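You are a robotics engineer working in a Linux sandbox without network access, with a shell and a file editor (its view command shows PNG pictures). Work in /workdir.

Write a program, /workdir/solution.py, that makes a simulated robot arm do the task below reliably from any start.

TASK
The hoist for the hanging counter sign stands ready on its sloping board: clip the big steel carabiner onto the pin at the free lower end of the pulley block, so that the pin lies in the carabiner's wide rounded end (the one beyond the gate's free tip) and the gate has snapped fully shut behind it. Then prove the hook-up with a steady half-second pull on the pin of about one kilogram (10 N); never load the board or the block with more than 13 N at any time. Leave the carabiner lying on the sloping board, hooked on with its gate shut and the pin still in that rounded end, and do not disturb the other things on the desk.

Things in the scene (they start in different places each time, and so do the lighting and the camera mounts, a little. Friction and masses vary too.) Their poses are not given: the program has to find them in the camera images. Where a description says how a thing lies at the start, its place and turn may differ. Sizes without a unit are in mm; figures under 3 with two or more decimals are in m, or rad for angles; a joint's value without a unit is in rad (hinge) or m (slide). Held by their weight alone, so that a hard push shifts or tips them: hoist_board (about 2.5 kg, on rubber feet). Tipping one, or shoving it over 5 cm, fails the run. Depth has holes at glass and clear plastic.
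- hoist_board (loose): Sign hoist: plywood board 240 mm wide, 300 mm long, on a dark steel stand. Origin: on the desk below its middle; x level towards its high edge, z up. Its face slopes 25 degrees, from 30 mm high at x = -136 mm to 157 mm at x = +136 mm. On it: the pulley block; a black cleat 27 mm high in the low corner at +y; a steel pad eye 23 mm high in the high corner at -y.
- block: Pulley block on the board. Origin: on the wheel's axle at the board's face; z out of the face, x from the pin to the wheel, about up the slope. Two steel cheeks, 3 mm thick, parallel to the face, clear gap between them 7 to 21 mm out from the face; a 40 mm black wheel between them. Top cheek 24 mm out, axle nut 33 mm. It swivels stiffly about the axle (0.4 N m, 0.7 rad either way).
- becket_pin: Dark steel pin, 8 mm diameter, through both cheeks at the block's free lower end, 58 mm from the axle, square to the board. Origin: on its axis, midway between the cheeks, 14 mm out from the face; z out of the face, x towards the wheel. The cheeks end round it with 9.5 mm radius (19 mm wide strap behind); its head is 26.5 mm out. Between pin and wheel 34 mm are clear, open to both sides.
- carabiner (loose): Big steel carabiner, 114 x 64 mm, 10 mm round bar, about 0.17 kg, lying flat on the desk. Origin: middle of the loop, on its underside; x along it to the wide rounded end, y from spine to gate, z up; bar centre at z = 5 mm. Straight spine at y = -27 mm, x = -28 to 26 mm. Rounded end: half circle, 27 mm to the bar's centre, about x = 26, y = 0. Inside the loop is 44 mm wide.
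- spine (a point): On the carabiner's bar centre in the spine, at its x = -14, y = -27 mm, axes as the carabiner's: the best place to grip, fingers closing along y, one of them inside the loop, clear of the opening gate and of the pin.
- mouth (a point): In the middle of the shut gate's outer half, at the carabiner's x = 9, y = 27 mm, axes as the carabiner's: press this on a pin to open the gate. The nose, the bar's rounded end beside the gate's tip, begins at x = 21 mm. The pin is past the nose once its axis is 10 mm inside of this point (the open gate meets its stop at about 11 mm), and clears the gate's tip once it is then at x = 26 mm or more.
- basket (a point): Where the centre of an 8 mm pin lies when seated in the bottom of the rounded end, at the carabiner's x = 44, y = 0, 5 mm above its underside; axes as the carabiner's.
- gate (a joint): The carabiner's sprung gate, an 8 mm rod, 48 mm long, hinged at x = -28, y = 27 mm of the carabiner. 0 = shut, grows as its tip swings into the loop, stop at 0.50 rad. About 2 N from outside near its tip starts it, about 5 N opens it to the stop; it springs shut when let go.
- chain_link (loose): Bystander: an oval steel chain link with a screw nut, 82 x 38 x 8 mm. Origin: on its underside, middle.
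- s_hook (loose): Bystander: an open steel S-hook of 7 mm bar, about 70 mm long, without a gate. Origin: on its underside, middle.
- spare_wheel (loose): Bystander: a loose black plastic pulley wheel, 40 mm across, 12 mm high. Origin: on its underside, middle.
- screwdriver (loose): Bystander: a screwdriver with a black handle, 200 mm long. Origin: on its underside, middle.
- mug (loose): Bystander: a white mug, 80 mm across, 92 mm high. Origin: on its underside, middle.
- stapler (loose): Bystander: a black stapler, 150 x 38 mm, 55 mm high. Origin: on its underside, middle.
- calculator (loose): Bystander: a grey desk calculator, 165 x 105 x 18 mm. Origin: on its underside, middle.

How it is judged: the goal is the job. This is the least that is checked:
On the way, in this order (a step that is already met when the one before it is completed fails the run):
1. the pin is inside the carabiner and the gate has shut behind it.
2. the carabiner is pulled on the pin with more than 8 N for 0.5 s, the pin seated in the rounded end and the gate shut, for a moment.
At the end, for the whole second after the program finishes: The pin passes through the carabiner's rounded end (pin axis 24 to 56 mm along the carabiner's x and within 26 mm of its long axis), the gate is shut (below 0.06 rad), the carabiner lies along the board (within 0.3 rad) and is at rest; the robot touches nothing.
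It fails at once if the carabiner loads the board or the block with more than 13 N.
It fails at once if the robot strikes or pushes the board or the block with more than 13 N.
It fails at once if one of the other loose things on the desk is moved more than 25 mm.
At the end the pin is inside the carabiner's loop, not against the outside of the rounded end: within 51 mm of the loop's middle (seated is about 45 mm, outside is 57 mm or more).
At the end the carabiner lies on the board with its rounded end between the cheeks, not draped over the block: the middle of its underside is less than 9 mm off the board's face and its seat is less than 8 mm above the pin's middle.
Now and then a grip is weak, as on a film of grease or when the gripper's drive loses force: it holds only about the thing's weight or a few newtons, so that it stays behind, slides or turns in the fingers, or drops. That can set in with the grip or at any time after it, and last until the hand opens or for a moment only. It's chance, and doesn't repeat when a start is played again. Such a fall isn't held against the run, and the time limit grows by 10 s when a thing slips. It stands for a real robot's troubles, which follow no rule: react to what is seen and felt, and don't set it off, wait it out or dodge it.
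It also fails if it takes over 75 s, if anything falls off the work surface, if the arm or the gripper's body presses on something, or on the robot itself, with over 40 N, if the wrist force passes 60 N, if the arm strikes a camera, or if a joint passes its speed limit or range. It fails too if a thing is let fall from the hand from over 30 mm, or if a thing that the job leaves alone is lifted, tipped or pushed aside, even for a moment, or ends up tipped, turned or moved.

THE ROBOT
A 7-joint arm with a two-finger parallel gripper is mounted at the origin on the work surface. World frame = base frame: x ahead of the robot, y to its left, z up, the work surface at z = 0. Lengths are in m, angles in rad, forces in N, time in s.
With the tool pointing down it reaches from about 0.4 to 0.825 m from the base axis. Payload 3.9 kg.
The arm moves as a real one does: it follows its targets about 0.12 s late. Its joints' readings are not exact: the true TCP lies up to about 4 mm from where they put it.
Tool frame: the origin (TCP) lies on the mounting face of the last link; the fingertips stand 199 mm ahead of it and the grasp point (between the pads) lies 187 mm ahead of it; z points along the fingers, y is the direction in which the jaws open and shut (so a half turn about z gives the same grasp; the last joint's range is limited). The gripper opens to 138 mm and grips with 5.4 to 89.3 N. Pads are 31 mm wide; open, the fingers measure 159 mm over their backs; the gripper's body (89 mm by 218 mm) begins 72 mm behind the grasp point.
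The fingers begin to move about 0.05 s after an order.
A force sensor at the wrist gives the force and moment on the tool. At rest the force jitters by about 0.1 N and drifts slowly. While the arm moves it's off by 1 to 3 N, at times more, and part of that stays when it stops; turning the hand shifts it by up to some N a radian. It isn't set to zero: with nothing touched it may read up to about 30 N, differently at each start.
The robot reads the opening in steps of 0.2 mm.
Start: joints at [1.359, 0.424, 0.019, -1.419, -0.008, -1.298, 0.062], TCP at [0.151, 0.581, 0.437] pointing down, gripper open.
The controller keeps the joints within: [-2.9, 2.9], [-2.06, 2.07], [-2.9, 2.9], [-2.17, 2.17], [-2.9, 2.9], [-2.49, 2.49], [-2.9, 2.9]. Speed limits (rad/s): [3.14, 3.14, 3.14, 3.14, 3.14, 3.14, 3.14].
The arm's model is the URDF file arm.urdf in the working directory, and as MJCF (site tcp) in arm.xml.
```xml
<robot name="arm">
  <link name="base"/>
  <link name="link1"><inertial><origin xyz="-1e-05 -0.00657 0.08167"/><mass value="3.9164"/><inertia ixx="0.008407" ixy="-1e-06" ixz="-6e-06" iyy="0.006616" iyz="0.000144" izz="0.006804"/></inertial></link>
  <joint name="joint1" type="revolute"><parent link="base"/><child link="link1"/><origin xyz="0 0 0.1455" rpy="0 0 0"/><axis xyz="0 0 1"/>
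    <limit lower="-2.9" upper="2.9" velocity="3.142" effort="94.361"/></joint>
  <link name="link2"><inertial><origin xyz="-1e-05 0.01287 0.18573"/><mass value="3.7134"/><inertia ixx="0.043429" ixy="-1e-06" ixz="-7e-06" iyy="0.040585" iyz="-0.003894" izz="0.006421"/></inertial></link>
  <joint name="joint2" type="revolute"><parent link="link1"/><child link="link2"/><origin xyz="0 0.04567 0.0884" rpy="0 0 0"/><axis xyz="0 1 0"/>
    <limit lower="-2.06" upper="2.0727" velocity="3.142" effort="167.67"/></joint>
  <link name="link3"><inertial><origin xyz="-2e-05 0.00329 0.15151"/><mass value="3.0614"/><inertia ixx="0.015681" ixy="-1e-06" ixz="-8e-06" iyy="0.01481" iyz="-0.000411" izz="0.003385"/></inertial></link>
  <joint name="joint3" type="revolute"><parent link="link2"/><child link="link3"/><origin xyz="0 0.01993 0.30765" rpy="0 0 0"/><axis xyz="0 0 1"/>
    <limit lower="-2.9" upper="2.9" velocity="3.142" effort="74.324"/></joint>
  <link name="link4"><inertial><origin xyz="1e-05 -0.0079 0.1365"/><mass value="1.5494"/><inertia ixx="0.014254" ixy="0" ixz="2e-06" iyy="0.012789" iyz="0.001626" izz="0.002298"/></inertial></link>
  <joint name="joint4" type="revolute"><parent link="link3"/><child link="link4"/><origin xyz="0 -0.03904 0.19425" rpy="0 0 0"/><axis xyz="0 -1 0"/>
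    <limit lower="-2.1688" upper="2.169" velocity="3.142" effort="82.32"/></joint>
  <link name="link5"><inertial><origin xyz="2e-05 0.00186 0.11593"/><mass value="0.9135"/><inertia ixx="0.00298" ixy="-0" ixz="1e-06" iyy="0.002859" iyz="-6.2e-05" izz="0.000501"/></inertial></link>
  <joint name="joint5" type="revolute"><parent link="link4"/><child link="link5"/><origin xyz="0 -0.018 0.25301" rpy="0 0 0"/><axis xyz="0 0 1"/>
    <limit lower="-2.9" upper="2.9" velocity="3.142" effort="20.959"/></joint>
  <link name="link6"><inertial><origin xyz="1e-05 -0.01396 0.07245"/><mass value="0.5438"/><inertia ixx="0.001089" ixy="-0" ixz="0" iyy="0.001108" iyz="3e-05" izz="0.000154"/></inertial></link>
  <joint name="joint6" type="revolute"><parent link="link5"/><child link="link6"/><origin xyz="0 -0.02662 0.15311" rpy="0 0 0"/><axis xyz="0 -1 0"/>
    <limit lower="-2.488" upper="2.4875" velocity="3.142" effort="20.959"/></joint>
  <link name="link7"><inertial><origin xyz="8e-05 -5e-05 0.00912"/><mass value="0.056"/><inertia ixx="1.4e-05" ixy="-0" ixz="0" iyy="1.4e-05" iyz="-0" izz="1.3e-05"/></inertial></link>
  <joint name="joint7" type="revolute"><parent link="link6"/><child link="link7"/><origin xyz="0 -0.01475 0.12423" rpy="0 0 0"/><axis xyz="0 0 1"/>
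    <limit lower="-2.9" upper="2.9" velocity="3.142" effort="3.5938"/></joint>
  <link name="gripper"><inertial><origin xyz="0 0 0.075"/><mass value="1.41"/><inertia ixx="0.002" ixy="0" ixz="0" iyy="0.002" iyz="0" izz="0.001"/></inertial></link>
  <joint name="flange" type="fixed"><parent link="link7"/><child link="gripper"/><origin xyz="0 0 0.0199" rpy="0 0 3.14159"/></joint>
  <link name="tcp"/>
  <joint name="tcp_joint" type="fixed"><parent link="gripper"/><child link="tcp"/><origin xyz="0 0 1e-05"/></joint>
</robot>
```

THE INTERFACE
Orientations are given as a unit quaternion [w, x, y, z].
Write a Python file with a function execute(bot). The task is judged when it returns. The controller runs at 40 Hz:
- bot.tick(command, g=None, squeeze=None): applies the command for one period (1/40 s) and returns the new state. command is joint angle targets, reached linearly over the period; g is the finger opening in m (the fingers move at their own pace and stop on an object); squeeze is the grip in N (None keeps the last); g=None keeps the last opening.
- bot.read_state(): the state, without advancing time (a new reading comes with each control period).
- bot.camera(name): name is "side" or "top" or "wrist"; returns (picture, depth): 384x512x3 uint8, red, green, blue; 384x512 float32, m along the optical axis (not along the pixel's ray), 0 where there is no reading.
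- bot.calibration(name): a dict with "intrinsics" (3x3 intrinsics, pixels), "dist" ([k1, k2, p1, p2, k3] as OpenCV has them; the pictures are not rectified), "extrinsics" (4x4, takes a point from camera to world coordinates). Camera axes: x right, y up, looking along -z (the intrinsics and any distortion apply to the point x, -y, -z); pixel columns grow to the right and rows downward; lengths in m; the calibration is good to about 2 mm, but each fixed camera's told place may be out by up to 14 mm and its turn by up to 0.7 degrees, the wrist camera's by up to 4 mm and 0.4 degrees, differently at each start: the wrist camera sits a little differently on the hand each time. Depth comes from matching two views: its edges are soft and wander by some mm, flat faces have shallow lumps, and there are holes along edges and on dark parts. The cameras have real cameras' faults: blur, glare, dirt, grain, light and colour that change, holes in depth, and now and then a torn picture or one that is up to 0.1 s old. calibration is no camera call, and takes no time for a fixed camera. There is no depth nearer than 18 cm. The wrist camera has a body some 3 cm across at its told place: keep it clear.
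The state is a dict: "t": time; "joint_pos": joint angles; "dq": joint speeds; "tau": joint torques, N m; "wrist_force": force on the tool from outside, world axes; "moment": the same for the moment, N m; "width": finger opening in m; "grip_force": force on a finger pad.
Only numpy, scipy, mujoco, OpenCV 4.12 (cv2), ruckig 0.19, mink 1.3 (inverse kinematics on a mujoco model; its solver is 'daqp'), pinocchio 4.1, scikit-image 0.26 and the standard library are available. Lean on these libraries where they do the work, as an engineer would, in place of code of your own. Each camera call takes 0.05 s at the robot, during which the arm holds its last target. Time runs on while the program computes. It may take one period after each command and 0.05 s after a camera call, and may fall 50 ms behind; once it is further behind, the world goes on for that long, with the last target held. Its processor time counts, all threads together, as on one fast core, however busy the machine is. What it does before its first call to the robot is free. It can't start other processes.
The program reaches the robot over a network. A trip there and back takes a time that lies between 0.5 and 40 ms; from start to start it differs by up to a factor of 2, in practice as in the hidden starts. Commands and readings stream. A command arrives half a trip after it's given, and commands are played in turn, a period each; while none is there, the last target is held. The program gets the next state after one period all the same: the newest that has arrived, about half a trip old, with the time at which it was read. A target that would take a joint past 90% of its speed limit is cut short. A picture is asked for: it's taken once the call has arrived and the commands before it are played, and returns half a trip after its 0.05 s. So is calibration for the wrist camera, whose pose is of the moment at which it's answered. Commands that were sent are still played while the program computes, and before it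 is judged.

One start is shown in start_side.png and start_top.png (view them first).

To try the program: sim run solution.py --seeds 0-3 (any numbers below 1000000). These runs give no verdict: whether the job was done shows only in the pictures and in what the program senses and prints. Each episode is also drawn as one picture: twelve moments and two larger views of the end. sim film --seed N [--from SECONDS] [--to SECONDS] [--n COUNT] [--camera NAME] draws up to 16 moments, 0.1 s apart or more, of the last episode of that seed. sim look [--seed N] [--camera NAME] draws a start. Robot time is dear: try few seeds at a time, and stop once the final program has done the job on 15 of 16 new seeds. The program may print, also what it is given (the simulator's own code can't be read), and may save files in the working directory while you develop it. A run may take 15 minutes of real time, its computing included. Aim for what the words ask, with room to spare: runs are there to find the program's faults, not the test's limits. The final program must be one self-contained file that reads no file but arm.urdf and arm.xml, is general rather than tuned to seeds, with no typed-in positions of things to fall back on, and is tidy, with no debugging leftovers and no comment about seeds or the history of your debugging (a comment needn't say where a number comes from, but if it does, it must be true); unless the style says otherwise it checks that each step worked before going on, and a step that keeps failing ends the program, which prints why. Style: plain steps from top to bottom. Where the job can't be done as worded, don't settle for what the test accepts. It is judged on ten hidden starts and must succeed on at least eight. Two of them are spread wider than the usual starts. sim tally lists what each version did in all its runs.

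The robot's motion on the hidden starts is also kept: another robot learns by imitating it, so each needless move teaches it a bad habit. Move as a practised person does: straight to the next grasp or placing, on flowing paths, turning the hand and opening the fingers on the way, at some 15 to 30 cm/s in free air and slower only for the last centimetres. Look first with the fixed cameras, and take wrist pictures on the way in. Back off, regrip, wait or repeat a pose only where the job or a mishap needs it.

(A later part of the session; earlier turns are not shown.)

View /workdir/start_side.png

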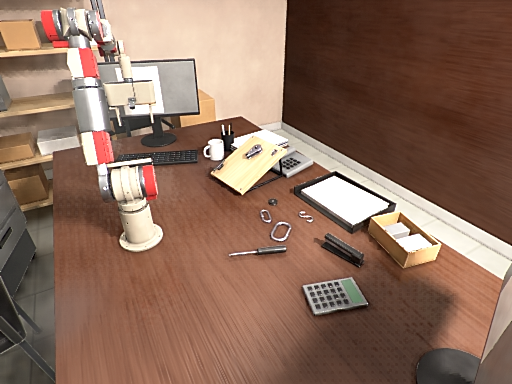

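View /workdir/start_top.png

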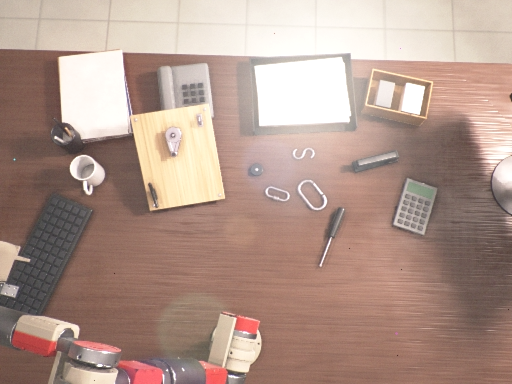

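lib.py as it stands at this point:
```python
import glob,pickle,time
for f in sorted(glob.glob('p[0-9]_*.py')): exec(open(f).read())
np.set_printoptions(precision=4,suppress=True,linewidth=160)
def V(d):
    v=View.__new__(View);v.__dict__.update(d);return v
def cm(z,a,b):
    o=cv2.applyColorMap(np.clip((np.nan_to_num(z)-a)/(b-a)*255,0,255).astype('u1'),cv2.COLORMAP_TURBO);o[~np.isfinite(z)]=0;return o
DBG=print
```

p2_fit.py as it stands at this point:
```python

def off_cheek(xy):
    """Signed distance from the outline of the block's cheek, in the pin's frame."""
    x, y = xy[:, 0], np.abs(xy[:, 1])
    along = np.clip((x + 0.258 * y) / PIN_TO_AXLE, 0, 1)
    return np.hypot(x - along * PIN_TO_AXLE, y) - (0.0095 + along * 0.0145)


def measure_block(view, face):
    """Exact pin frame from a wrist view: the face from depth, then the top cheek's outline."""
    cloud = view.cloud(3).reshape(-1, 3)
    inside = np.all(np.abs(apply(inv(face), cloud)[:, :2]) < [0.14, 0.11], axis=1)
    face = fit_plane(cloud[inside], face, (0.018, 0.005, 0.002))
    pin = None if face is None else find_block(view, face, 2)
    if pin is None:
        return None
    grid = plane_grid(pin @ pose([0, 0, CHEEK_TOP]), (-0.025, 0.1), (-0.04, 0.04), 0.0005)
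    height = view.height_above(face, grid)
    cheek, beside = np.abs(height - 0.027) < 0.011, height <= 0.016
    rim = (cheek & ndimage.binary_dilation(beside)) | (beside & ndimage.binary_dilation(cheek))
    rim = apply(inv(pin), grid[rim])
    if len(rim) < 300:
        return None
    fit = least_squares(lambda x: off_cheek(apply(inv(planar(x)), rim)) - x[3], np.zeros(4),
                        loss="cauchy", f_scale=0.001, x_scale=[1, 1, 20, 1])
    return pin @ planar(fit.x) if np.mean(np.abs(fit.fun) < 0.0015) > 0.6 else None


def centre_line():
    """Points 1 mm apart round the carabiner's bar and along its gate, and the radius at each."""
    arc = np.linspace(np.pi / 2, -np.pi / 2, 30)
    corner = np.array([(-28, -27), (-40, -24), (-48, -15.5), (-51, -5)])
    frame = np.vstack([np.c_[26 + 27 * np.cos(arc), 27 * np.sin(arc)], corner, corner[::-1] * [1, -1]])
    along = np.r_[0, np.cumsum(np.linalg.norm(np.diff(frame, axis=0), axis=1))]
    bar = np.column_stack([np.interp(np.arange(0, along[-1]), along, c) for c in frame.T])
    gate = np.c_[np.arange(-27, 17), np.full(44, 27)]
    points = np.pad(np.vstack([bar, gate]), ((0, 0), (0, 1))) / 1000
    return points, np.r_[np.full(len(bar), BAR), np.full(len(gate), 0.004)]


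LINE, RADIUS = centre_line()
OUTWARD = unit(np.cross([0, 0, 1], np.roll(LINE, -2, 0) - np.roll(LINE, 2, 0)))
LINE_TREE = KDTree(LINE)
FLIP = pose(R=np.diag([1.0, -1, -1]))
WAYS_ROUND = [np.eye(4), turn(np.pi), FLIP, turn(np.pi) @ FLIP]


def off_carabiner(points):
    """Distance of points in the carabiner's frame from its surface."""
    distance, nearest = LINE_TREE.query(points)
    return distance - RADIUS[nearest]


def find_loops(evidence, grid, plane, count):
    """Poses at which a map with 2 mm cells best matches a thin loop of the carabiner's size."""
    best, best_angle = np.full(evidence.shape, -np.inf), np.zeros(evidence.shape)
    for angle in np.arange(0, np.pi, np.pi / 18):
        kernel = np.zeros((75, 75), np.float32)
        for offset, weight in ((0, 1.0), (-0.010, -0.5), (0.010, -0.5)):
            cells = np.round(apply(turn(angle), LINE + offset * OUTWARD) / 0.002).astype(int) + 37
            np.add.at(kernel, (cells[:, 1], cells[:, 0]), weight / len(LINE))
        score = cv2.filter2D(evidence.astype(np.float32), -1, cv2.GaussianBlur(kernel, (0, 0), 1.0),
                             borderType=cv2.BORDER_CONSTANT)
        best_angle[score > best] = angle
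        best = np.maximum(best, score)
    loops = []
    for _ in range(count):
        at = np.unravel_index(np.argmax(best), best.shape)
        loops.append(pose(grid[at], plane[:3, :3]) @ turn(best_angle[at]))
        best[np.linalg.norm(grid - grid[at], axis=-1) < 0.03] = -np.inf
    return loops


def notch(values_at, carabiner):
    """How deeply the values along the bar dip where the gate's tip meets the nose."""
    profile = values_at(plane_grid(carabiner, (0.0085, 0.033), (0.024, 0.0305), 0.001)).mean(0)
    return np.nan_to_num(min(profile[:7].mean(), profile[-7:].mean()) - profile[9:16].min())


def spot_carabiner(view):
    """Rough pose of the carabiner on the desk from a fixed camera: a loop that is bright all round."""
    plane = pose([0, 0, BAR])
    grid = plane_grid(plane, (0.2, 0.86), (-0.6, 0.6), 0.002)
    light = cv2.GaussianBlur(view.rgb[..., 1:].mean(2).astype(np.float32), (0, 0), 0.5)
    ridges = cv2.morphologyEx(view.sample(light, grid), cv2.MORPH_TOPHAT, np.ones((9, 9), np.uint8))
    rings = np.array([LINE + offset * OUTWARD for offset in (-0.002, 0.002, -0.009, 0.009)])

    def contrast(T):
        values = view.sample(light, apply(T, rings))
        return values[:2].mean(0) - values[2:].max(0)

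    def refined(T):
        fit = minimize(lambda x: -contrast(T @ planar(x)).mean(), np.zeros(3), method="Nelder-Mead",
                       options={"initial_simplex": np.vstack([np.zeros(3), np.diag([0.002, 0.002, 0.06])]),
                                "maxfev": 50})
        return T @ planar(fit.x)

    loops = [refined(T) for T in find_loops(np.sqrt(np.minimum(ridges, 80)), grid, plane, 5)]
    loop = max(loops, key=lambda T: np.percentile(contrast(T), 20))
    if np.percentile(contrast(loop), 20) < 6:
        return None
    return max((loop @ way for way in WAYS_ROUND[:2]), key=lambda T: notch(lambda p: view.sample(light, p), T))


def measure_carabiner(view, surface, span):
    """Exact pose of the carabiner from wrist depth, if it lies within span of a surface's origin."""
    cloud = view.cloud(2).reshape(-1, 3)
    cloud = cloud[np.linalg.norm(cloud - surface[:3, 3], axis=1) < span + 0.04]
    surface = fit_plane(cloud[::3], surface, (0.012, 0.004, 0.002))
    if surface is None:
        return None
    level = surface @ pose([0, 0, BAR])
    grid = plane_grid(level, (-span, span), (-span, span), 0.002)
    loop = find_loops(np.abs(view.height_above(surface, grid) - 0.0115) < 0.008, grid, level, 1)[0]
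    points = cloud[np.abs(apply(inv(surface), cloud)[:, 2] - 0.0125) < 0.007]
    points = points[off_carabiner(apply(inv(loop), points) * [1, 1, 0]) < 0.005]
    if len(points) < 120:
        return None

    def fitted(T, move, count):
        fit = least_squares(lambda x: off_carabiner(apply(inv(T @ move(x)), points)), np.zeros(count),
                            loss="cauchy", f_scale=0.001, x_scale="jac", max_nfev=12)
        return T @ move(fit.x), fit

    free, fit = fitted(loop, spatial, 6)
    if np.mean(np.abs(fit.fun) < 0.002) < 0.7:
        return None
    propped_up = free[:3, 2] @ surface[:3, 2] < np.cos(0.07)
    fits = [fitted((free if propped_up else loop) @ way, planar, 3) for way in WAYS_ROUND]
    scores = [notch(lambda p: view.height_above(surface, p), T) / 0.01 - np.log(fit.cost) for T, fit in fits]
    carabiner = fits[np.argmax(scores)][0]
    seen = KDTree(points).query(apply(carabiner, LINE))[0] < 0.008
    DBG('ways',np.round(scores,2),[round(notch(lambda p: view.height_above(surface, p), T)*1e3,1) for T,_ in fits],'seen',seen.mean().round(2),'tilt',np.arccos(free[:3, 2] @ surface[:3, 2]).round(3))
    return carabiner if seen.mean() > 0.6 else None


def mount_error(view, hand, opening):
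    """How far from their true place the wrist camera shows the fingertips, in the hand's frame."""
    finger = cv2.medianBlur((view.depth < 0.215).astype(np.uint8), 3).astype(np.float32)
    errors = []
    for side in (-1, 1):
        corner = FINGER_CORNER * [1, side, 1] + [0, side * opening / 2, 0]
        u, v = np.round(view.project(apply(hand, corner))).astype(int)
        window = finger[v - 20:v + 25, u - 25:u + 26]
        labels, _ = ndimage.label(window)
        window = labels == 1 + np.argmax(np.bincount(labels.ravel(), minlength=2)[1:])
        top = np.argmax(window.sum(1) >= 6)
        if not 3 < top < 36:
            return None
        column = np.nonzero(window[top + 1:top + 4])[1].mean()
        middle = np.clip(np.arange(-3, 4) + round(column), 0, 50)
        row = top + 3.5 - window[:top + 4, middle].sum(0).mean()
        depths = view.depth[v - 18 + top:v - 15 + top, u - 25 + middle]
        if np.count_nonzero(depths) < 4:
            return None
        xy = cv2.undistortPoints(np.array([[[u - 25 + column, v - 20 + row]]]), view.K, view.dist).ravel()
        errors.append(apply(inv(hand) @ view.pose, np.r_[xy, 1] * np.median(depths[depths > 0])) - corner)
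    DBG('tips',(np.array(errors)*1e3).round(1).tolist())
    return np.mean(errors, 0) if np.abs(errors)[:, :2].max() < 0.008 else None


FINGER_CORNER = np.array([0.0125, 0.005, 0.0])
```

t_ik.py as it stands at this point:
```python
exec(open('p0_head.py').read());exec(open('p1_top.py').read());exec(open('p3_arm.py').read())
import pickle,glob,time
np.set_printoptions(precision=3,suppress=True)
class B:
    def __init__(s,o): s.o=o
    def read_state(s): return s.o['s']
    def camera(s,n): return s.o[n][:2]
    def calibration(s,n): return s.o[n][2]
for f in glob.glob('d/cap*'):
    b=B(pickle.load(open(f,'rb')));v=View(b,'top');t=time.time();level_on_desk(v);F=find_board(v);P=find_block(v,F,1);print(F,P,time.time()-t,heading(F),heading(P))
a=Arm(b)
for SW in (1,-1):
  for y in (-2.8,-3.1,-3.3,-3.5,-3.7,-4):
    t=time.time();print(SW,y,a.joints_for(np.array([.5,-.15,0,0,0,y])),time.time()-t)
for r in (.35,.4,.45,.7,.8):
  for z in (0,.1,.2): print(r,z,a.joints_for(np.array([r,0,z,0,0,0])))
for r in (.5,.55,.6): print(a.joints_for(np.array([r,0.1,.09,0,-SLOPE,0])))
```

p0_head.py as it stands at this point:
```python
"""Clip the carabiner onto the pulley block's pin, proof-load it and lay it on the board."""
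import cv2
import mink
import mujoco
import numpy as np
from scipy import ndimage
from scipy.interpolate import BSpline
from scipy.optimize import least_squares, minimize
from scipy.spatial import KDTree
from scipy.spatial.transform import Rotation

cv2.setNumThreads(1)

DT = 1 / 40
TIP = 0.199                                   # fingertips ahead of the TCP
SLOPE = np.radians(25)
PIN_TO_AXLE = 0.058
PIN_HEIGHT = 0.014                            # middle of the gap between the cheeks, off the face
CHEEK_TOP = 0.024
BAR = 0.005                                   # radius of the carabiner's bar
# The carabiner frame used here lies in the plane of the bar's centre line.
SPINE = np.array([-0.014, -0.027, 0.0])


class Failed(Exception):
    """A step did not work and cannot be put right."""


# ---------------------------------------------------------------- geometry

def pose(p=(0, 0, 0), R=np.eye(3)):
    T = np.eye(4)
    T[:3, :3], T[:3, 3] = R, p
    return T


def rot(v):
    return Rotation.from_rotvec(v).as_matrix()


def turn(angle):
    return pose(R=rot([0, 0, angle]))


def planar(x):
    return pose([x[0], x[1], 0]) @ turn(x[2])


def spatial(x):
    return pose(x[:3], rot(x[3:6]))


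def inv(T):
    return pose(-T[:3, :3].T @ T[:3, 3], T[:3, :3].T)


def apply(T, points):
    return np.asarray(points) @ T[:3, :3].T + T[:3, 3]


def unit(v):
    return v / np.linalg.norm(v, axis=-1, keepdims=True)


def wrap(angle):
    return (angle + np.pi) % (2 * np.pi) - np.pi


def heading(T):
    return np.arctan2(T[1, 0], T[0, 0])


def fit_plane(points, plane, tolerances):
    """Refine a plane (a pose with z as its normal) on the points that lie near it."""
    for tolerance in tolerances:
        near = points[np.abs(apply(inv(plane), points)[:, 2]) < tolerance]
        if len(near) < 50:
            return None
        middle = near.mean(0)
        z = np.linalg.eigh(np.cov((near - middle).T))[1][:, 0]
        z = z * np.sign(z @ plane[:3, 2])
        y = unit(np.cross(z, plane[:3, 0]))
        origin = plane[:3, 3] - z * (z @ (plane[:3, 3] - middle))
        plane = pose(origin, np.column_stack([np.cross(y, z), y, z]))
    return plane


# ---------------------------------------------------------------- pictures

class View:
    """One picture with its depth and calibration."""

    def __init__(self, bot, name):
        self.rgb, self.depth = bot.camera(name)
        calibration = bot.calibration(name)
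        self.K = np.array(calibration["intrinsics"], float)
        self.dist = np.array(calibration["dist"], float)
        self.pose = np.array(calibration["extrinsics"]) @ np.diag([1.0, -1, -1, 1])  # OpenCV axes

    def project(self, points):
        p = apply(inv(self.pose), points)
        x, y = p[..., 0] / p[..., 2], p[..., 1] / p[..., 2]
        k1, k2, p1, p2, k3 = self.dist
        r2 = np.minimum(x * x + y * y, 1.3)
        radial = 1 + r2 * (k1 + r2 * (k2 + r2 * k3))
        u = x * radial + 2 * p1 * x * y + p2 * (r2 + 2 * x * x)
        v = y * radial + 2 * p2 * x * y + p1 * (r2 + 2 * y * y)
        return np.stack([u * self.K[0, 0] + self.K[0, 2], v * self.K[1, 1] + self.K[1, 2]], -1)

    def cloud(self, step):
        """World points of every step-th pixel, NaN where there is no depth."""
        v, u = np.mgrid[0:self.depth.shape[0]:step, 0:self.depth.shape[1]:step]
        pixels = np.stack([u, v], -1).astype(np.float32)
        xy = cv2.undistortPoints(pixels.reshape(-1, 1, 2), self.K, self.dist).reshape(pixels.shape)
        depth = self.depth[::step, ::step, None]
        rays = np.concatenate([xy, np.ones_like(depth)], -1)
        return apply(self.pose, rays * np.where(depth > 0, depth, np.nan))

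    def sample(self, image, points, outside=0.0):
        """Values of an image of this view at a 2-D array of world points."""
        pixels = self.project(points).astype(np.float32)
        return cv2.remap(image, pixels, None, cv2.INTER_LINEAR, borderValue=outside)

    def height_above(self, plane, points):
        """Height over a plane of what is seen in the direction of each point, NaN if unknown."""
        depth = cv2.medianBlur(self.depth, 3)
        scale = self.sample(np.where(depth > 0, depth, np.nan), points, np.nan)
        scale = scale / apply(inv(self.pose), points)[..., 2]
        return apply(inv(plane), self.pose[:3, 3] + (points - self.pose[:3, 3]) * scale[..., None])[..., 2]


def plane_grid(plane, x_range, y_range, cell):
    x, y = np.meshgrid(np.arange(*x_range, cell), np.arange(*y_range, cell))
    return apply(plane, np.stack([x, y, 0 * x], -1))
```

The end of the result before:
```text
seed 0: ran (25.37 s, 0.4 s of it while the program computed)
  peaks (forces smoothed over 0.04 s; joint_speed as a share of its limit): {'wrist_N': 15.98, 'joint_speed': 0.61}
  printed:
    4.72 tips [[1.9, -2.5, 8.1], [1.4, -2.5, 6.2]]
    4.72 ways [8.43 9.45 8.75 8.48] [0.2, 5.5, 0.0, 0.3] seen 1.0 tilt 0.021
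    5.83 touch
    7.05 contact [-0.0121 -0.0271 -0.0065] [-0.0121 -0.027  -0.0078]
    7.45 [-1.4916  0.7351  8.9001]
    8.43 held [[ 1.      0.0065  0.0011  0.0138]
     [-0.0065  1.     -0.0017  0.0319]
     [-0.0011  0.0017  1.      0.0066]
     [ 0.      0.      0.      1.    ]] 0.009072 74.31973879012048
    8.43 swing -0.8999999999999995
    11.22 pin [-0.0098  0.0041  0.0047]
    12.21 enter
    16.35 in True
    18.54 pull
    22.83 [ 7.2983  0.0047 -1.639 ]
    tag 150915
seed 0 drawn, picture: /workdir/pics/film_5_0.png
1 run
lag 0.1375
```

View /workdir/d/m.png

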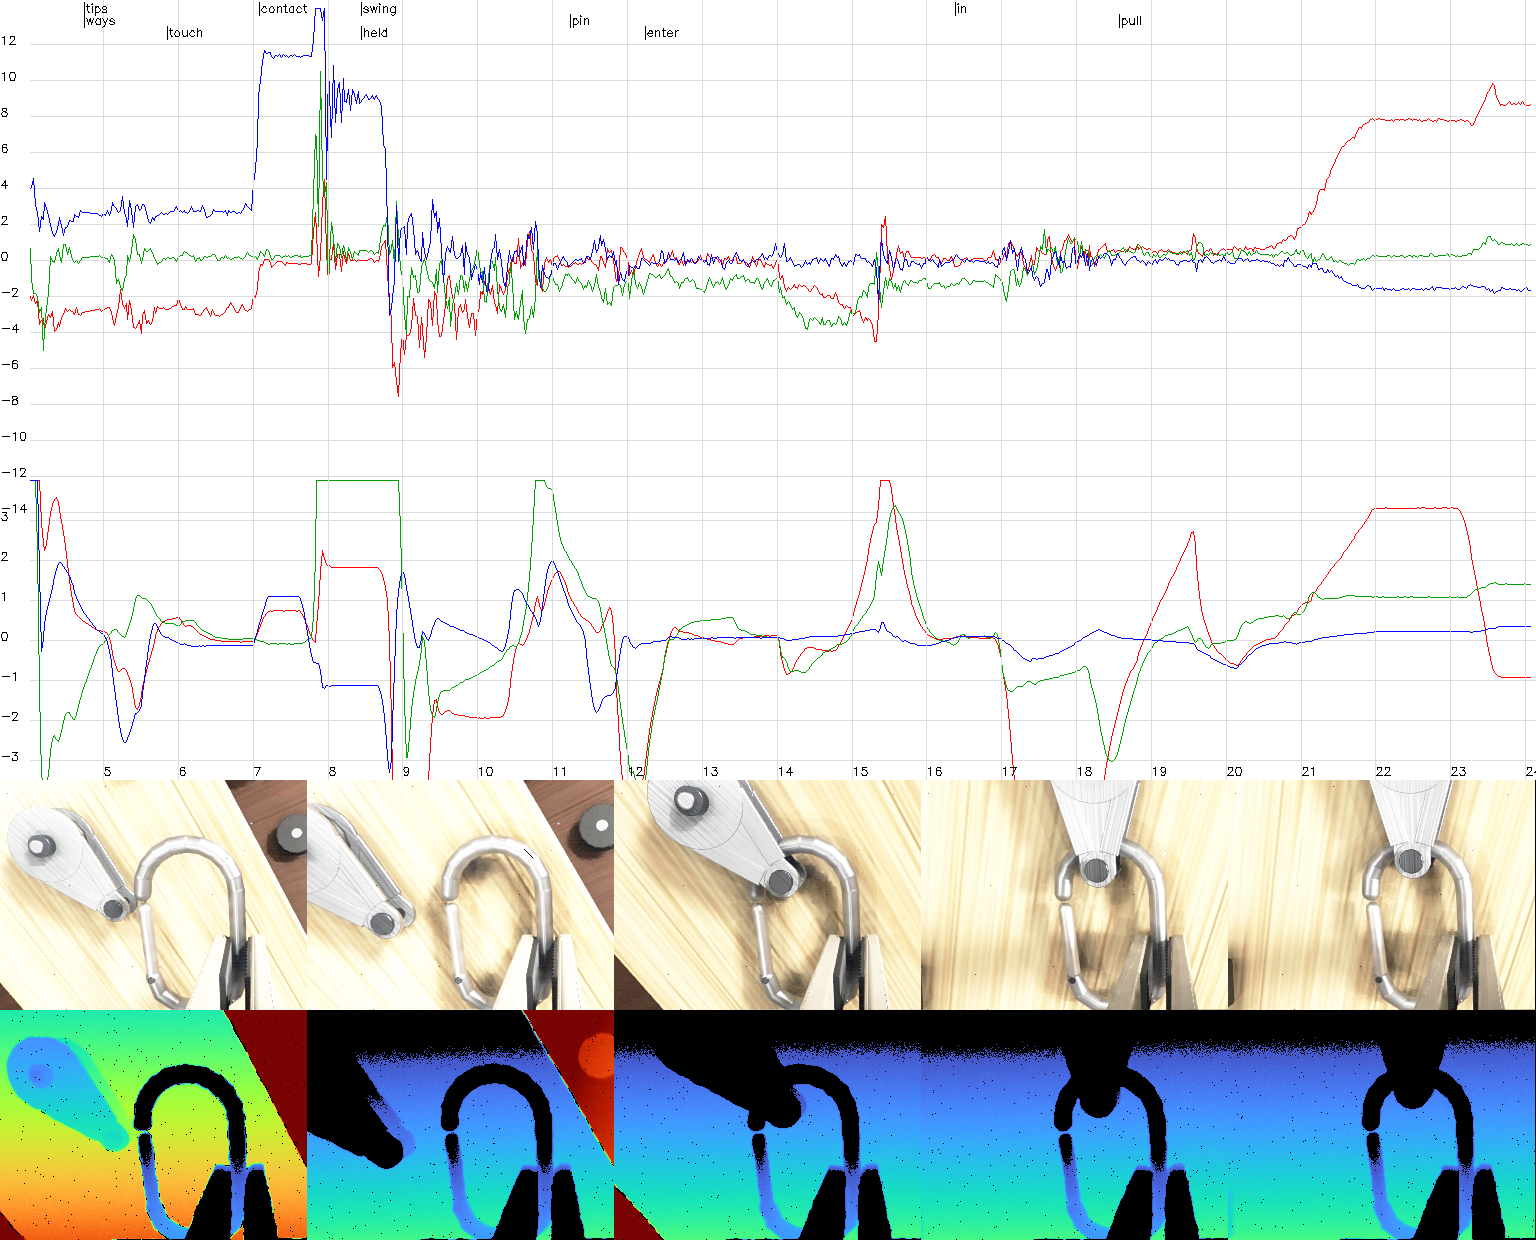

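```bash
cd /workdir; cat > a5.py <<'E'
from lib import *
import sys
L=pickle.load(open(f'd/log_{sys.argv[1]}.pkl','rb'));np.set_printoptions(precision=2,floatmode='fixed',linewidth=220,sign=' ')
class B:
    def read_state(s): return L['ticks'][0][0]
a=Arm(B());R=L['P'][:3,:3] if len(sys.argv)<6 else np.eye(3)
T=[x for x in L['ticks'] if float(sys.argv[2])<=x[0]['t']<=float(sys.argv[3])];s0=T[0][0];p0=a.forward(s0['joint_pos'])[:3,3]
for s,q,h in T[::int(sys.argv[4])]:
    print('%.2f'%s['t'],'cmd',(h[:3]-p0)@R*1e3,'pos',(a.forward(s['joint_pos'])[:3,3]-p0)@R*1e3,'F',(s['wrist_force']-s0['wrist_force'])@R,'e',((q-s['joint_pos'])*1e3)[:6],'tau',(s['tau']-s0['tau'])[:6])
E
python a5.py 150915 18.3 24.2 5; echo; python a5.py 150915 6.9 8.3 3 w
```

```text
18.32 cmd [ 4.46  2.23 -0.25] pos [ 0.00  0.00  0.00] F [ 0.00  0.00  0.00] e [ 2.59  2.00  0.33  6.85  2.37 -3.17] tau [ 0.00  0.00  0.00  0.00  0.00  0.00]
18.44 cmd [ 4.46  2.23 -0.25] pos [ 1.75 -0.77 -0.11] F [-0.19  0.26  0.12] e [ 4.74  1.02  0.31  3.52  1.27 -1.75] tau [ 2.91 -0.25  0.20 -0.07 -0.04  0.10]
18.63 cmd [ 4.38  2.23 -0.25] pos [ 3.21  0.01 -0.21] F [-0.21  0.39 -0.28] e [ 3.72  0.19  0.29  1.07  0.69 -0.55] tau [ 4.04 -0.34  0.40 -0.06 -0.00  0.12]
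18.76 cmd [ 4.01  2.23 -0.25] pos [ 3.68  0.93 -0.23] F [-0.10  0.07  0.11] e [ 2.05 -0.17  0.28 -0.17  1.05  0.05] tau [ 4.04 -0.47  0.56 -0.22 -0.03  0.05]
18.88 cmd [ 3.63  2.23 -0.25] pos [ 3.95  1.62 -0.23] F [ 0.10  0.17 -0.10] e [ 0.82 -0.41  0.29 -1.05  1.05  0.47] tau [ 4.03 -1.16  0.61 -1.03 -0.02  0.26]
19.01 cmd [ 3.26  2.23 -0.25] pos [ 4.16  2.05 -0.25] F [-0.27 -0.13 -0.29] e [ 0.13 -0.67  0.29 -1.92  0.99  0.91] tau [ 4.05 -2.18  0.87 -2.52  0.03  0.47]
19.13 cmd [ 2.88  2.23 -0.25] pos [ 4.30  2.28 -0.27] F [-0.11 -0.12 -0.10] e [-0.16 -0.93  0.28 -2.79  0.97  1.34] tau [ 4.04 -3.47  1.02 -4.32 -0.03  0.72]
19.26 cmd [ 2.51  2.23 -0.25] pos [ 4.42  2.38 -0.29] F [-0.21  0.10 -0.09] e [-0.23 -1.17  0.29 -3.65  0.95  1.77] tau [ 4.00 -5.01  1.17 -6.76 -0.01  1.15]
19.38 cmd [ 2.13  2.23 -0.25] pos [ 4.53  2.48 -0.31] F [-0.17  0.07 -0.15] e [-0.29 -1.43  0.29 -4.52  0.94  2.21] tau [ 3.78 -6.87  1.29 -9.71  0.02  1.62]
19.51 cmd [ 1.76  2.23 -0.25] pos [ 4.69  2.50 -0.33] F [-0.14 -0.02 -0.14] e [-0.38 -1.69  0.27 -5.36  0.91  2.27] tau [  3.54  -9.07   1.47 -13.11   0.01   1.89]
19.63 cmd [ 1.38  2.23 -0.25] pos [ 3.13  2.26 -0.52] F [-0.33  0.66 -0.11] e [-0.37 -1.97  0.26 -3.72  1.51  1.42] tau [  3.26 -11.48   1.59 -12.02  -0.04   1.89]
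19.76 cmd [ 1.01  2.23 -0.25] pos [ 1.59  2.03 -0.65] F [-0.19 -0.03  0.04] e [-0.44 -2.19  0.31 -2.28  2.91  0.86] tau [  2.95 -14.22   1.82 -12.21   0.00   1.82]
19.88 cmd [ 0.63  2.23 -0.25] pos [ 0.77  2.15 -0.78] F [-0.40  0.09 -0.06] e [-0.50 -2.41  0.31 -1.55  2.05  0.73] tau [  2.60 -17.27   1.99 -12.23  -0.03   1.83]
20.01 cmd [ 0.26  2.23 -0.25] pos [ 0.17  2.22 -0.89] F [-0.10  0.18 -0.19] e [-0.57 -2.67  0.29 -1.21  1.55  0.59] tau [  2.16 -20.58   2.08 -12.26  -0.03   1.82]
20.13 cmd [-0.12  2.23 -0.25] pos [-0.33  2.27 -0.95] F [-0.02 -0.20 -0.09] e [-0.57 -2.73  0.15 -0.99  1.42  0.42] tau [  1.68 -22.04   1.45 -12.20  -0.02   1.82]
20.26 cmd [-0.49  2.23 -0.25] pos [-0.47  2.70 -0.73] F [ 0.07  0.14 -0.06] e [-0.65 -1.62 -0.47 -0.93  1.68  0.53] tau [  1.30 -21.44   1.33 -12.25   0.01   1.84]
20.38 cmd [-0.87  2.23 -0.25] pos [-0.59  2.73 -0.50] F [ 0.04  0.06 -0.11] e [-0.70 -0.84 -0.45 -0.90  1.37  0.42] tau [  0.76 -21.39   1.12 -12.26   0.04   1.87]
20.51 cmd [-1.24  2.23 -0.25] pos [-0.85  2.78 -0.38] F [-0.10  0.02 -0.17] e [-0.75 -0.44 -0.44 -0.87  1.20  0.40] tau [  0.24 -21.33   0.91 -12.25   0.04   1.87]
20.63 cmd [-1.62  2.23 -0.25] pos [-1.16  2.83 -0.34] F [-0.02 -0.14 -0.28] e [-0.82 -0.28 -0.43 -0.86  1.09  0.40] tau [ -0.31 -21.32   0.70 -12.29  -0.01   1.86]
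20.76 cmd [-1.99  2.23 -0.25] pos [-1.29  2.84 -0.31] F [ 0.45  0.14 -0.44] e [-0.86 -0.19 -0.47 -1.08  0.82  0.22] tau [ -0.21 -21.16   0.48 -12.51  -0.06   1.78]
20.88 cmd [-2.37  2.23 -0.25] pos [-1.35  2.86 -0.33] F [ 0.64 -0.01 -0.27] e [-0.48 -0.14 -0.46 -1.16 -1.46  0.20] tau [ -0.20 -21.07   0.17 -12.62  -0.11   1.78]
21.01 cmd [-2.74  2.23 -0.25] pos [-1.46  2.89 -0.31] F [ 1.19  0.24 -0.39] e [-0.73 -0.12 -0.46 -1.40 -1.56 -0.12] tau [ -0.26 -21.00  -0.05 -13.06  -0.22   1.64]
21.13 cmd [-3.12  2.23 -0.25] pos [-1.71  3.40 -0.28] F [ 1.86  0.05 -0.48] e [-2.18 -0.12 -0.42 -1.42 -0.67 -0.46] tau [ -0.30 -20.93  -0.35 -13.19  -0.27   1.38]
21.26 cmd [-3.49  2.23 -0.25] pos [-1.68  3.27 -0.20] F [ 3.28 -0.20 -0.55] e [-2.33 -0.02 -0.45 -1.95  0.09 -0.83] tau [ -0.34 -20.40  -0.55 -14.06  -0.11   1.23]
21.38 cmd [-3.87  2.23 -0.25] pos [-1.74  3.28 -0.17] F [ 3.99 -0.22 -0.78] e [-2.63  0.01 -0.41 -2.20 -0.15 -1.25] tau [ -0.36 -20.27  -0.80 -14.60  -0.41   0.95]
21.51 cmd [-4.24  2.23 -0.25] pos [-1.82  3.29 -0.14] F [ 5.31 -0.35 -1.08] e [-2.89  0.06 -0.39 -2.49 -0.16 -1.56] tau [ -0.31 -19.86  -0.94 -15.40  -0.52   0.62]
21.63 cmd [-4.62  2.23 -0.25] pos [-1.86  3.34 -0.11] F [ 5.96 -0.60 -1.36] e [-3.27  0.10 -0.39 -2.75 -0.29 -2.00] tau [ -0.30 -19.79  -0.89 -15.76  -0.61   0.45]
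21.76 cmd [-4.99  2.23 -0.25] pos [-1.89  3.33 -0.09] F [ 6.45 -0.26 -1.43] e [-3.56  0.13 -0.44 -3.02 -0.50 -2.59] tau [ -0.50 -19.64  -0.95 -15.96  -0.66   0.45]
21.88 cmd [-5.22  2.23 -0.25] pos [-1.91  3.31 -0.07] F [ 6.97 -0.21 -1.50] e [-3.56  0.28 -0.48 -3.06 -1.13 -2.93] tau [ -0.66 -19.55  -0.91 -16.23  -0.69   0.46]
22.01 cmd [-5.22  2.23 -0.25] pos [-1.93  3.31 -0.05] F [ 7.13 -0.07 -1.67] e [-3.59  0.44 -0.50 -2.80 -1.73 -3.28] tau [ -0.61 -19.51  -0.97 -16.32  -0.78   0.47]
22.13 cmd [-5.22  2.23 -0.25] pos [-1.92  3.30 -0.04] F [ 7.11 -0.10 -1.64] e [-3.57  0.47 -0.49 -2.78 -1.82 -3.33] tau [ -0.58 -19.56  -0.95 -16.29  -0.73   0.48]
22.26 cmd [-5.22  2.23 -0.25] pos [-1.92  3.31 -0.04] F [ 7.12 -0.09 -1.74] e [-3.58  0.47 -0.49 -2.77 -1.84 -3.34] tau [ -0.63 -19.47  -0.96 -16.31  -0.77   0.42]
22.38 cmd [-5.22  2.23 -0.25] pos [-1.93  3.31 -0.04] F [ 7.10 -0.14 -1.68] e [-3.59  0.47 -0.49 -2.76 -1.83 -3.33] tau [ -0.62 -19.53  -0.95 -16.32  -0.69   0.45]
22.51 cmd [-5.22  2.23 -0.25] pos [-1.92  3.30 -0.04] F [ 7.13 -0.02 -1.67] e [-3.57  0.47 -0.50 -2.76 -1.83 -3.35] tau [ -0.57 -19.54  -0.88 -16.32  -0.73   0.44]
22.63 cmd [-5.22  2.23 -0.25] pos [-1.92  3.31 -0.04] F [ 7.07 -0.09 -1.73] e [-3.58  0.48 -0.50 -2.77 -1.83 -3.34] tau [ -0.54 -19.49  -0.93 -16.28  -0.74   0.42]
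22.76 cmd [-5.22  2.23 -0.25] pos [-1.92  3.31 -0.04] F [ 7.03  0.00 -1.56] e [-3.58  0.47 -0.51 -2.77 -1.84 -3.35] tau [ -0.66 -19.49  -0.93 -16.32  -0.72   0.38]
22.96 cmd [-5.20  2.23 -0.25] pos [-1.92  3.30 -0.04] F [ 7.02  0.05 -1.63] e [-3.57  0.50 -0.50 -2.72 -1.88 -3.37] tau [ -0.63 -19.49  -0.95 -16.30  -0.71   0.45]
23.08 cmd [-4.61  2.23 -0.25] pos [-1.93  3.31 -0.05] F [ 7.07 -0.03 -1.68] e [-3.45  0.86 -0.51 -1.36 -3.45 -4.01] tau [ -0.49 -19.14  -0.91 -15.76  -0.84   0.33]
23.21 cmd [-3.45  2.23 -0.25] pos [-1.92  3.30 -0.04] F [ 7.10 -0.03 -1.65] e [-3.23  1.63 -0.49  1.30 -6.49 -5.31] tau [ -0.14 -17.41  -0.96 -13.24  -1.70   0.06]
23.33 cmd [-2.28  2.23 -0.25] pos [-2.02  3.51 -0.05] F [ 7.14  0.30 -1.56] e [-3.05  2.41 -0.56  4.02 -9.44 -6.07] tau [  0.16 -15.47  -0.89 -10.15  -2.66  -0.49]
23.46 cmd [-1.35  2.23 -0.25] pos [-2.13  3.55  0.00] F [ 8.25  0.56 -1.59] e [-3.02  3.05 -0.66  5.86 -9.63 -6.60] tau [  0.46 -13.72  -0.90  -7.04  -2.85  -0.78]
23.58 cmd [-1.22  2.23 -0.25] pos [-2.23  3.67  0.05] F [ 9.02  0.82 -1.94] e [-3.03  3.17 -0.70  5.92 -8.53 -5.97] tau [  0.44 -13.10  -0.97  -6.86  -3.05  -0.81]
23.71 cmd [-1.22  2.23 -0.25] pos [-2.16  3.62  0.09] F [ 7.94  0.63 -1.64] e [-2.97  3.14 -0.66  5.49 -7.39 -5.46] tau [  0.46 -13.22  -0.97  -6.40  -2.84  -0.75]
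23.83 cmd [-1.22  2.23 -0.25] pos [-2.16  3.62  0.09] F [ 8.01  0.53 -1.70] e [-2.97  3.14 -0.66  5.47 -7.28 -5.43] tau [  0.32 -13.24  -0.97  -6.39  -2.80  -0.78]
23.96 cmd [-1.22  2.23 -0.25] pos [-2.15  3.62  0.10] F [ 8.12  0.62 -1.74] e [-2.98  3.14 -0.64  5.46 -7.27 -5.42] tau [  0.42 -13.23  -0.96  -6.31  -2.83  -0.81]

6.90 cmd [-0.01 -0.01 -0.96] pos [ 0.00  0.00  0.00] F [ 0.00  0.00  0.00] e [ 0.03  1.59 -0.06 -0.50  0.41  2.08] tau [ 0.00  0.00  0.00  0.00  0.00  0.00]
6.97 cmd [-0.01 -0.01 -1.56] pos [ 0.01  0.01 -0.60] F [ 0.22  0.00 -0.30] e [ 0.02  1.59 -0.07 -0.51  0.41  2.07] tau [-0.02  0.01 -0.03  0.02 -0.04 -0.00]
7.05 cmd [-0.01 -0.01 -2.16] pos [ 0.02  0.02 -0.81] F [-0.44  0.06  3.62] e [-0.05  2.14  0.01 -0.87  0.45  3.11] tau [ 0.01  1.78 -0.01 -0.54  0.01  0.36]
7.12 cmd [-0.01 -0.01 -2.16] pos [ 0.15  0.07 -0.87] F [-1.22  0.65  8.15] e [-0.13  1.92  0.05 -1.13  0.21  3.10] tau [-0.07  3.09 -0.02 -0.91 -0.01  0.74]
7.20 cmd [-0.01 -0.01 -2.16] pos [ 0.18  0.08 -0.87] F [-1.23  0.85  8.75] e [-0.57  1.85  0.46 -1.16  0.16  2.98] tau [-0.05  3.34  0.79 -1.09  0.09  0.83]
7.28 cmd [-0.01 -0.01 -2.16] pos [ 0.20  0.11 -0.86] F [-1.24  0.36  8.36] e [-1.17  1.81  0.90 -1.13  0.29  2.81] tau [ 0.04  3.29  1.00 -1.00  0.07  0.85]
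7.35 cmd [-0.01 -0.01 -2.16] pos [ 0.19  0.10 -0.86] F [-1.16  0.59  8.60] e [-1.18  1.80  0.93 -1.13  0.24  2.81] tau [ 0.02  3.29  0.89 -1.00  0.06  0.83]
7.42 cmd [-0.01 -0.01 -2.16] pos [ 0.19  0.10 -0.86] F [-1.31  0.54  8.42] e [-1.20  1.81  0.96 -1.12  0.24  2.81] tau [ 0.03  3.24  0.86 -0.98  0.08  0.79]
7.50 cmd [-0.01 -0.01 -2.08] pos [ 0.19  0.09 -0.86] F [-1.22  0.43  8.51] e [-1.18  1.67  0.96 -1.08  0.20  2.62] tau [ 0.05  3.22  0.91 -1.04  0.07  0.81]
7.58 cmd [-0.01 -0.01 -1.34] pos [ 0.18  0.10 -0.87] F [-1.22  0.55  8.49] e [-1.18  0.43  0.95 -0.70 -0.12  1.04] tau [ 0.02  2.13  0.86 -0.94  0.05  0.69]
7.65 cmd [-0.01 -0.01 -0.40] pos [ 0.19  0.10 -0.86] F [-1.23  0.46  8.50] e [-1.16 -1.11  0.95 -0.23 -0.51 -0.98] tau [ 0.01 -1.68  0.85 -0.44 -0.07  0.26]
7.72 cmd [-0.01 -0.01 -0.16] pos [ 0.19  0.10 -0.86] F [-1.30  0.48  8.50] e [-1.17 -1.50  0.96 -0.10 -0.61 -1.49] tau [ 0.08 -4.74  0.88  0.08 -0.20 -0.46]
7.80 cmd [-0.01 -0.01 -0.16] pos [ 0.03  0.52 -0.90] F [-1.20  4.38  9.66] e [-1.08 -1.48  0.64 -0.10 -1.74 -0.85] tau [ 0.03 -5.05  0.83  0.15 -0.49 -0.57]
7.88 cmd [-0.01 -0.01 -0.16] pos [-1.13  6.51 -1.02] F [-6.11  1.47 16.13] e [-11.30  -1.25   0.28   0.69  -2.44   4.30] tau [-1.24 -4.79  0.94  0.17 -0.97  0.69]
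7.95 cmd [-0.01 -0.01 -0.16] pos [ 0.55  5.65 -0.99] F [  0.31   5.15  12.98] e [-9.28 -1.86  0.41 -0.93 -4.85  1.50] tau [ 0.17 -4.79  0.89  0.21 -1.06  0.46]
8.03 cmd [-0.01 -0.01 -0.16] pos [ 0.48  5.25 -0.96] F [-0.10  0.63  6.60] e [-9.99 -1.64  0.97 -0.20 -2.92  0.34] tau [-0.80 -4.72  0.93  0.15 -1.17  0.14]
8.10 cmd [-0.01 -0.01 -0.16] pos [ 0.44  5.23 -0.96] F [ 0.13  0.29  5.05] e [-9.95 -1.54  0.90 -0.02 -2.70  0.19] tau [-0.52 -4.65  0.93  0.23 -1.12  0.16]
8.18 cmd [-0.01 -0.01 -0.16] pos [ 0.44  5.21 -0.96] F [-0.04  0.45  5.00] e [-9.88 -1.55  0.88 -0.07 -2.75  0.27] tau [-0.53 -4.63  0.90  0.25 -1.15  0.09]
8.25 cmd [-0.01 -0.01 -0.16] pos [ 0.44  5.21 -0.97] F [-0.10  0.39  6.20] e [-9.85 -1.63  0.87 -0.17 -2.77  0.41] tau [-0.63 -4.73  0.93  0.19 -1.13  0.21]
```

```bash
cd /workdir; cat > a6.py <<'E'
from lib import *
R=[]
W=[]
for f in glob.glob('d/x1*'):
    o=pickle.load(open(f,'rb'));W+=[(V(o[k]),w) for k,w in (('start',.1375),('car',.04))]
L=pickle.load(open('d/log_150915.pkl','rb'));W+=[(V(v),v['width']) for v in (L['views'][1],L['views'][3])]
for v,w in W:
    r=[]
    for side in (1,-1):
        u,y=v.project(apply(v.hand,[.0125,side*(w/2+.005),0])).round().astype(int);sl=np.s_[y-12:y+28,u-25:u+26]
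        l=apply(inv(v.hand),v.cloud(1))
        r+=[cv2.resize(i,None,fx=5,fy=5,interpolation=0) for i in (v.rgb[sl][...,::-1],cm(l[sl][...,0],.006,.018))]
    R.append(np.vstack(r))
cv2.imwrite('d/m.png',np.hstack(R))
E
python a6.py
```

View /workdir/d/m.png

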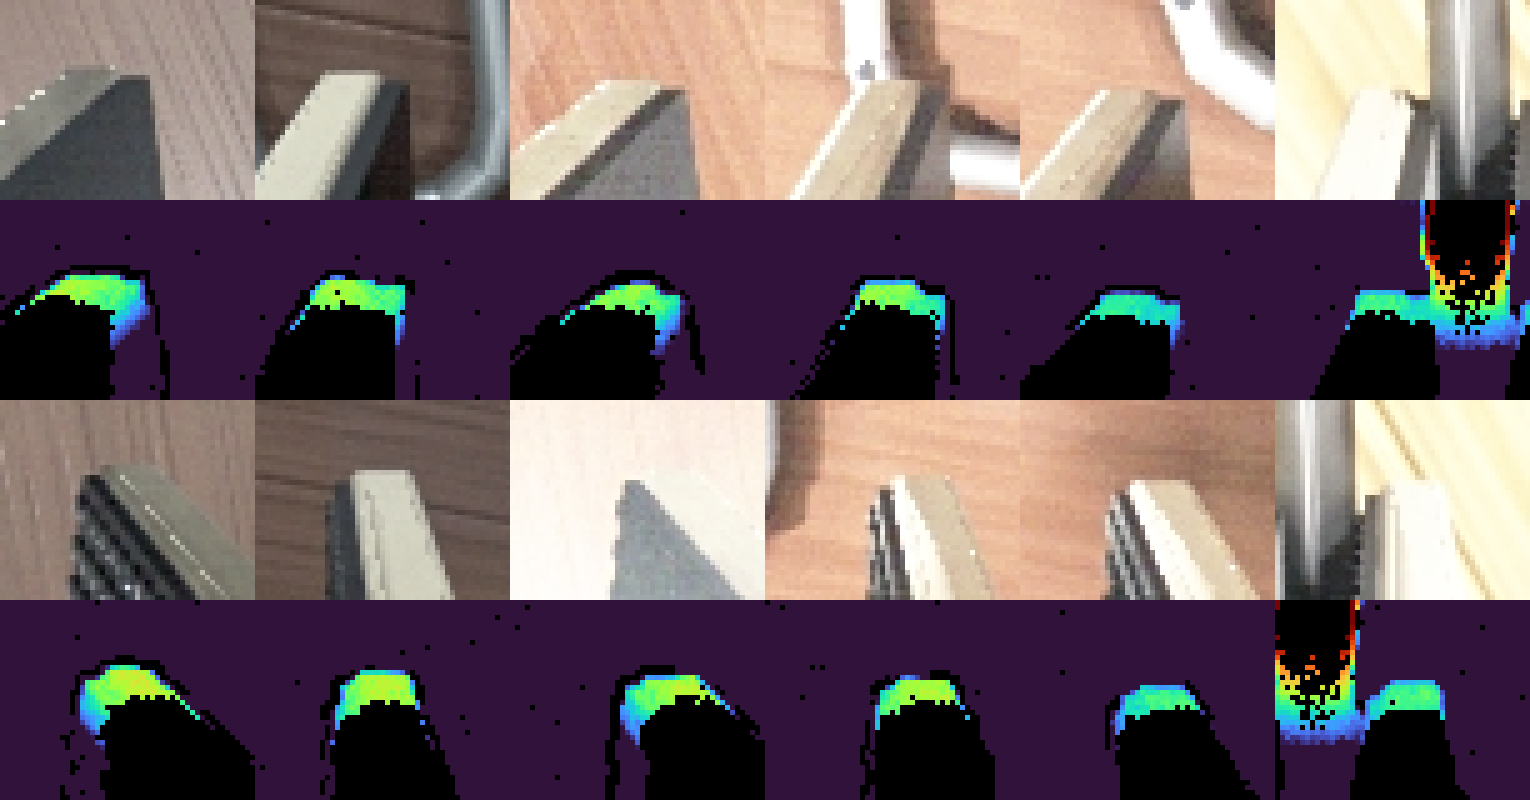

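```bash
cd /workdir; python - <<'E'
s=open('p2_fit.py').read()
s=s[:s.index('def mount_error')]+'''def mount_error(view, hand, opening):
    """How far from their true place the wrist camera shows the fingertips, in the hand's frame."""
    u, v = view.project(apply(hand, TIP_MARK)).astype(int)
    points = apply(inv(hand), view.cloud(1, rows=slice(v - 20, v + 20))).reshape(-1, 3)
    eye = apply(inv(hand), view.pose[:3, 3])
    errors = []
    for side in (-1, 1):
        mark = (TIP_MARK + [0, opening / 2, 0]) * [1, side, 1]
        tip = points[np.all(np.abs(points - mark - [0, 0, 0.004]) < [0.007, 0.012, 0.014], axis=1)]
        if len(tip) < 40:
            return None
        front = np.median(tip[:, 0])
        tip = tip[np.abs(tip[:, 0] - front) < 0.002]
        tip = eye + (tip - eye) * (front - eye[0]) / (tip[:, :1] - eye[0])   # along the rays onto the face
        errors.append(tip[np.argsort(tip[:, 2])[:36]].mean(0) - mark)
    DBG('tips',(np.array(errors)*1e3).round(1).tolist())
    return np.mean(errors, 0)


def measure_held(view, hand, expected):
    """Pose of the carabiner in the hand, from its outline against the depth behind it.

    None if it is gone or has slipped far from the expected pose."""
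    depth = cv2.medianBlur(view.depth, 3)
    near = (depth == 0) | (apply(inv(hand), view.cloud(1, depth=depth))[..., 2] > -0.008)
    near = near.astype(np.uint8)
    outside = (cv2.distanceTransform(1 - near, cv2.DIST_L2, 5) - cv2.distanceTransform(near, cv2.DIST_L2, 5)
               + near - 0.5)
    outside = cv2.GaussianBlur(outside, (0, 0), 1.0)
    clear = (LINE[:, 0] > 0.018) | ((LINE[:, 1] > 0) & (LINE[:, 0] > -0.022))   # not behind the fingers
    line, radius, tangent = LINE[clear], RADIUS[clear, None], np.cross(OUTWARD[clear], [0, 0, 1])

    def moved(x):
        return expected @ pose(GRIP) @ spatial(x) @ pose(-GRIP)

    def misfit(x):
        T = hand @ moved(x)
        across = radius * unit(np.cross(tangent, line - apply(inv(T), view.pose[:3, 3])))
        pixels = view.project(apply(T, np.vstack([line + across, line - across])))
        edges = ndimage.map_coordinates(outside, pixels.T[::-1], order=1, mode="nearest") - x[6]
        return np.r_[edges, x / [0.005, 0.0005, 0.0007, 0.03, 0.012, 0.01, 1.0]]   # the pads fix y and yaw

    fit = least_squares(misfit, np.zeros(7), loss="soft_l1", x_scale="jac", max_nfev=20)
    DBG('heldfit',fit.x,np.mean(np.abs(fit.fun) < 2))
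    return moved(fit.x) if np.mean(np.abs(fit.fun) < 2) > 0.75 and abs(fit.x[6]) < 2.5 else None

'''
open('p2_fit.py','w').write(s)
s=open('p0_head.py').read()
s=s.replace("SPINE = np.array([-0.014, -0.027, 0.0])","GRIP = np.array([-0.012, -0.027, 0.0])         # on the spine\nTIP_MARK = np.array([0.0125, 0.0042, 0.0018])  # middle of the lowest strip of a finger's camera-side face")
a=s.index('    def cloud');b=s.index('    def sample')
s=s[:a]+'''    def cloud(self, step, rows=slice(None), depth=None):
        """World points of every step-th pixel, NaN where there is no depth."""
        rays = pixel_rays(self.depth.shape, tuple(self.K.ravel()), tuple(self.dist))[rows][::step, ::step]
        depth = (self.depth if depth is None else depth)[rows][::step, ::step, None]
        return apply(self.pose, rays * np.where(depth > 0, depth, np.nan))

'''+s[b:]
s=s.replace('class View:','''@lru_cache
def pixel_rays(shape, K, dist):
    pixels = np.mgrid[:shape[0], :shape[1]][::-1].reshape(2, -1).T.astype(np.float32)
    xy = cv2.undistortPoints(pixels[:, None].copy(), np.reshape(K, (3, 3)), np.array(dist))
    return np.dstack([xy.reshape(*shape, 2), np.ones(shape)])


class View:''').replace("import cv2\n","from functools import lru_cache\n\nimport cv2\n",1)
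s=s.replace("    return np.asarray(points) @ T[:3, :3].T + T[:3, 3]","    return (np.reshape(points, (-1, 3)) @ T[:3, :3].T + T[:3, 3]).reshape(np.shape(points))")
open('p0_head.py','w').write(s)
E
cat > a7.py <<'E'
from lib import *
for f in glob.glob('d/x1*'):
    o=pickle.load(open(f,'rb'));print(f)
    for k,w in (('start',.1375),('block',.01),('car',.04),('car2',.04)): v=V(o[k]);print(k,mount_error(v,v.hand,w))
L=pickle.load(open('d/log_150915.pkl','rb'));e=L['e'];print(e)
v=V(L['views'][1]);print(mount_error(v,v.hand,v.width)+e)
H=L['held'].copy();H[1,3]=.027
for i in (3,4,5,6,7):
    v=V(L['views'][i])
    if i>3: v.pose[:3,3]-=v.hand[:3,:3]@e
    t=time.time();T=measure_held(v,v.hand,H);print(time.time()-t)
    if T is not None: print('pin in car',(inv(v.hand@T)@L['P'])[:3,3])
v=V(L['views'][3])
for x in ([.006,0,0,0,0,0],[0,0,0,.1,0,0],[0,0,0,0,.1,0],[0,0,0.002,0,0,0],[0,0,0,-.2,-.1,0]):
    T=measure_held(v,v.hand,H@pose(GRIP)@spatial(np.array(x))@pose(-GRIP));print(x,apply(T,[[.02,.027,0],[.05,0,0]]).ravel())
E
python a7.py
```

```text
d/x1_123515.pkl
tips [[-1.2, 0.2, 0.0], [-2.0, 3.4, 0.7]]
start [-0.0016  0.0018  0.0004]
tips [[-0.4, -0.5, 1.9], [-0.4, 2.9, 2.0]]
block [-0.0004  0.0012  0.0019]
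tips [[-0.8, -0.5, 1.5], [-1.4, 2.6, 2.5]]
car [-0.0011  0.0011  0.002 ]
tips [[-0.7, -0.9, -0.0], [-1.1, 3.6, 0.4]]
car2 [-0.0009  0.0014  0.0002]
d/x1_150915.pkl
tips [[-1.7, -4.0, 1.4], [-2.1, -0.2, 2.4]]
start [-0.0019 -0.0021  0.0019]
tips [[-0.6, -4.7, 3.1], [-1.2, -1.7, 4.1]]
block [-0.0009 -0.0032  0.0036]
tips [[-0.8, -3.7, 4.0], [-1.9, -0.0, 2.6]]
car [-0.0014 -0.0019  0.0033]
tips [[-1.1, -4.6, 0.5], [-1.2, 0.1, 1.9]]
car2 [-0.0012 -0.0022  0.0012]
[ 0.0017 -0.0025  0.    ]
tips [[-2.4, -1.5, 2.9], [-2.8, 1.2, 3.7]]
[-0.001  -0.0027  0.0033]
heldfit [-0.0008  0.0005  0.0001 -0.0158 -0.0047  0.0235 -0.025 ] 0.9962825278810409
0.04827594757080078
pin in car [ 0.0088  0.058  -0.0504]
heldfit [-0.0013 -0.0213 -0.0368 -1.5109 -0.2529  0.2403 -3.2183] 0.44981412639405205
0.045092105865478516
heldfit [-0.0033  0.0023 -0.0114  0.4786  0.0483 -0.0029 -5.8266] 0.46096654275092935
0.05341291427612305
heldfit [ 0.0077  0.0007 -0.0115 -0.7971  0.5916 -0.0575 -2.2327] 0.6802973977695167
0.043457746505737305
heldfit [-0.0005  0.006  -0.0144 -0.0012 -0.4254 -0.1486 -3.9883] 0.4423791821561338
0.042847394943237305
heldfit [-0.0068  0.0005  0.0002 -0.0165 -0.0049  0.0235 -0.0238] 0.9962825278810409
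[0.006, 0, 0, 0, 0, 0] [0.0319 0.0551 0.0061 0.0624 0.0286 0.0066]
heldfit [-0.0008  0.0005  0.     -0.1147 -0.0048  0.0237 -0.0241] 0.9925650557620818
[0, 0, 0, 0.1, 0, 0] [0.0319 0.0551 0.0061 0.0624 0.0286 0.0066]
heldfit [-0.0005  0.0001  0.0004 -0.0093 -0.079   0.0356 -0.0461] 0.9925650557620818
[0, 0, 0, 0, 0.1, 0] [0.0315 0.0551 0.0061 0.0623 0.029  0.0056]
heldfit [-0.0007  0.0003 -0.0001 -0.037  -0.0015  0.0244  0.0145] 0.9962825278810409
[0, 0, 0.002, 0, 0, 0] [0.032  0.0549 0.0066 0.0625 0.0284 0.0075]
heldfit [-0.0011  0.0009  0.0003  0.1644  0.0544  0.0005  0.0177] 0.9925650557620818
[0, 0, 0, -0.2, -0.1, 0] [0.0326 0.0549 0.0062 0.0625 0.0279 0.0084]
```

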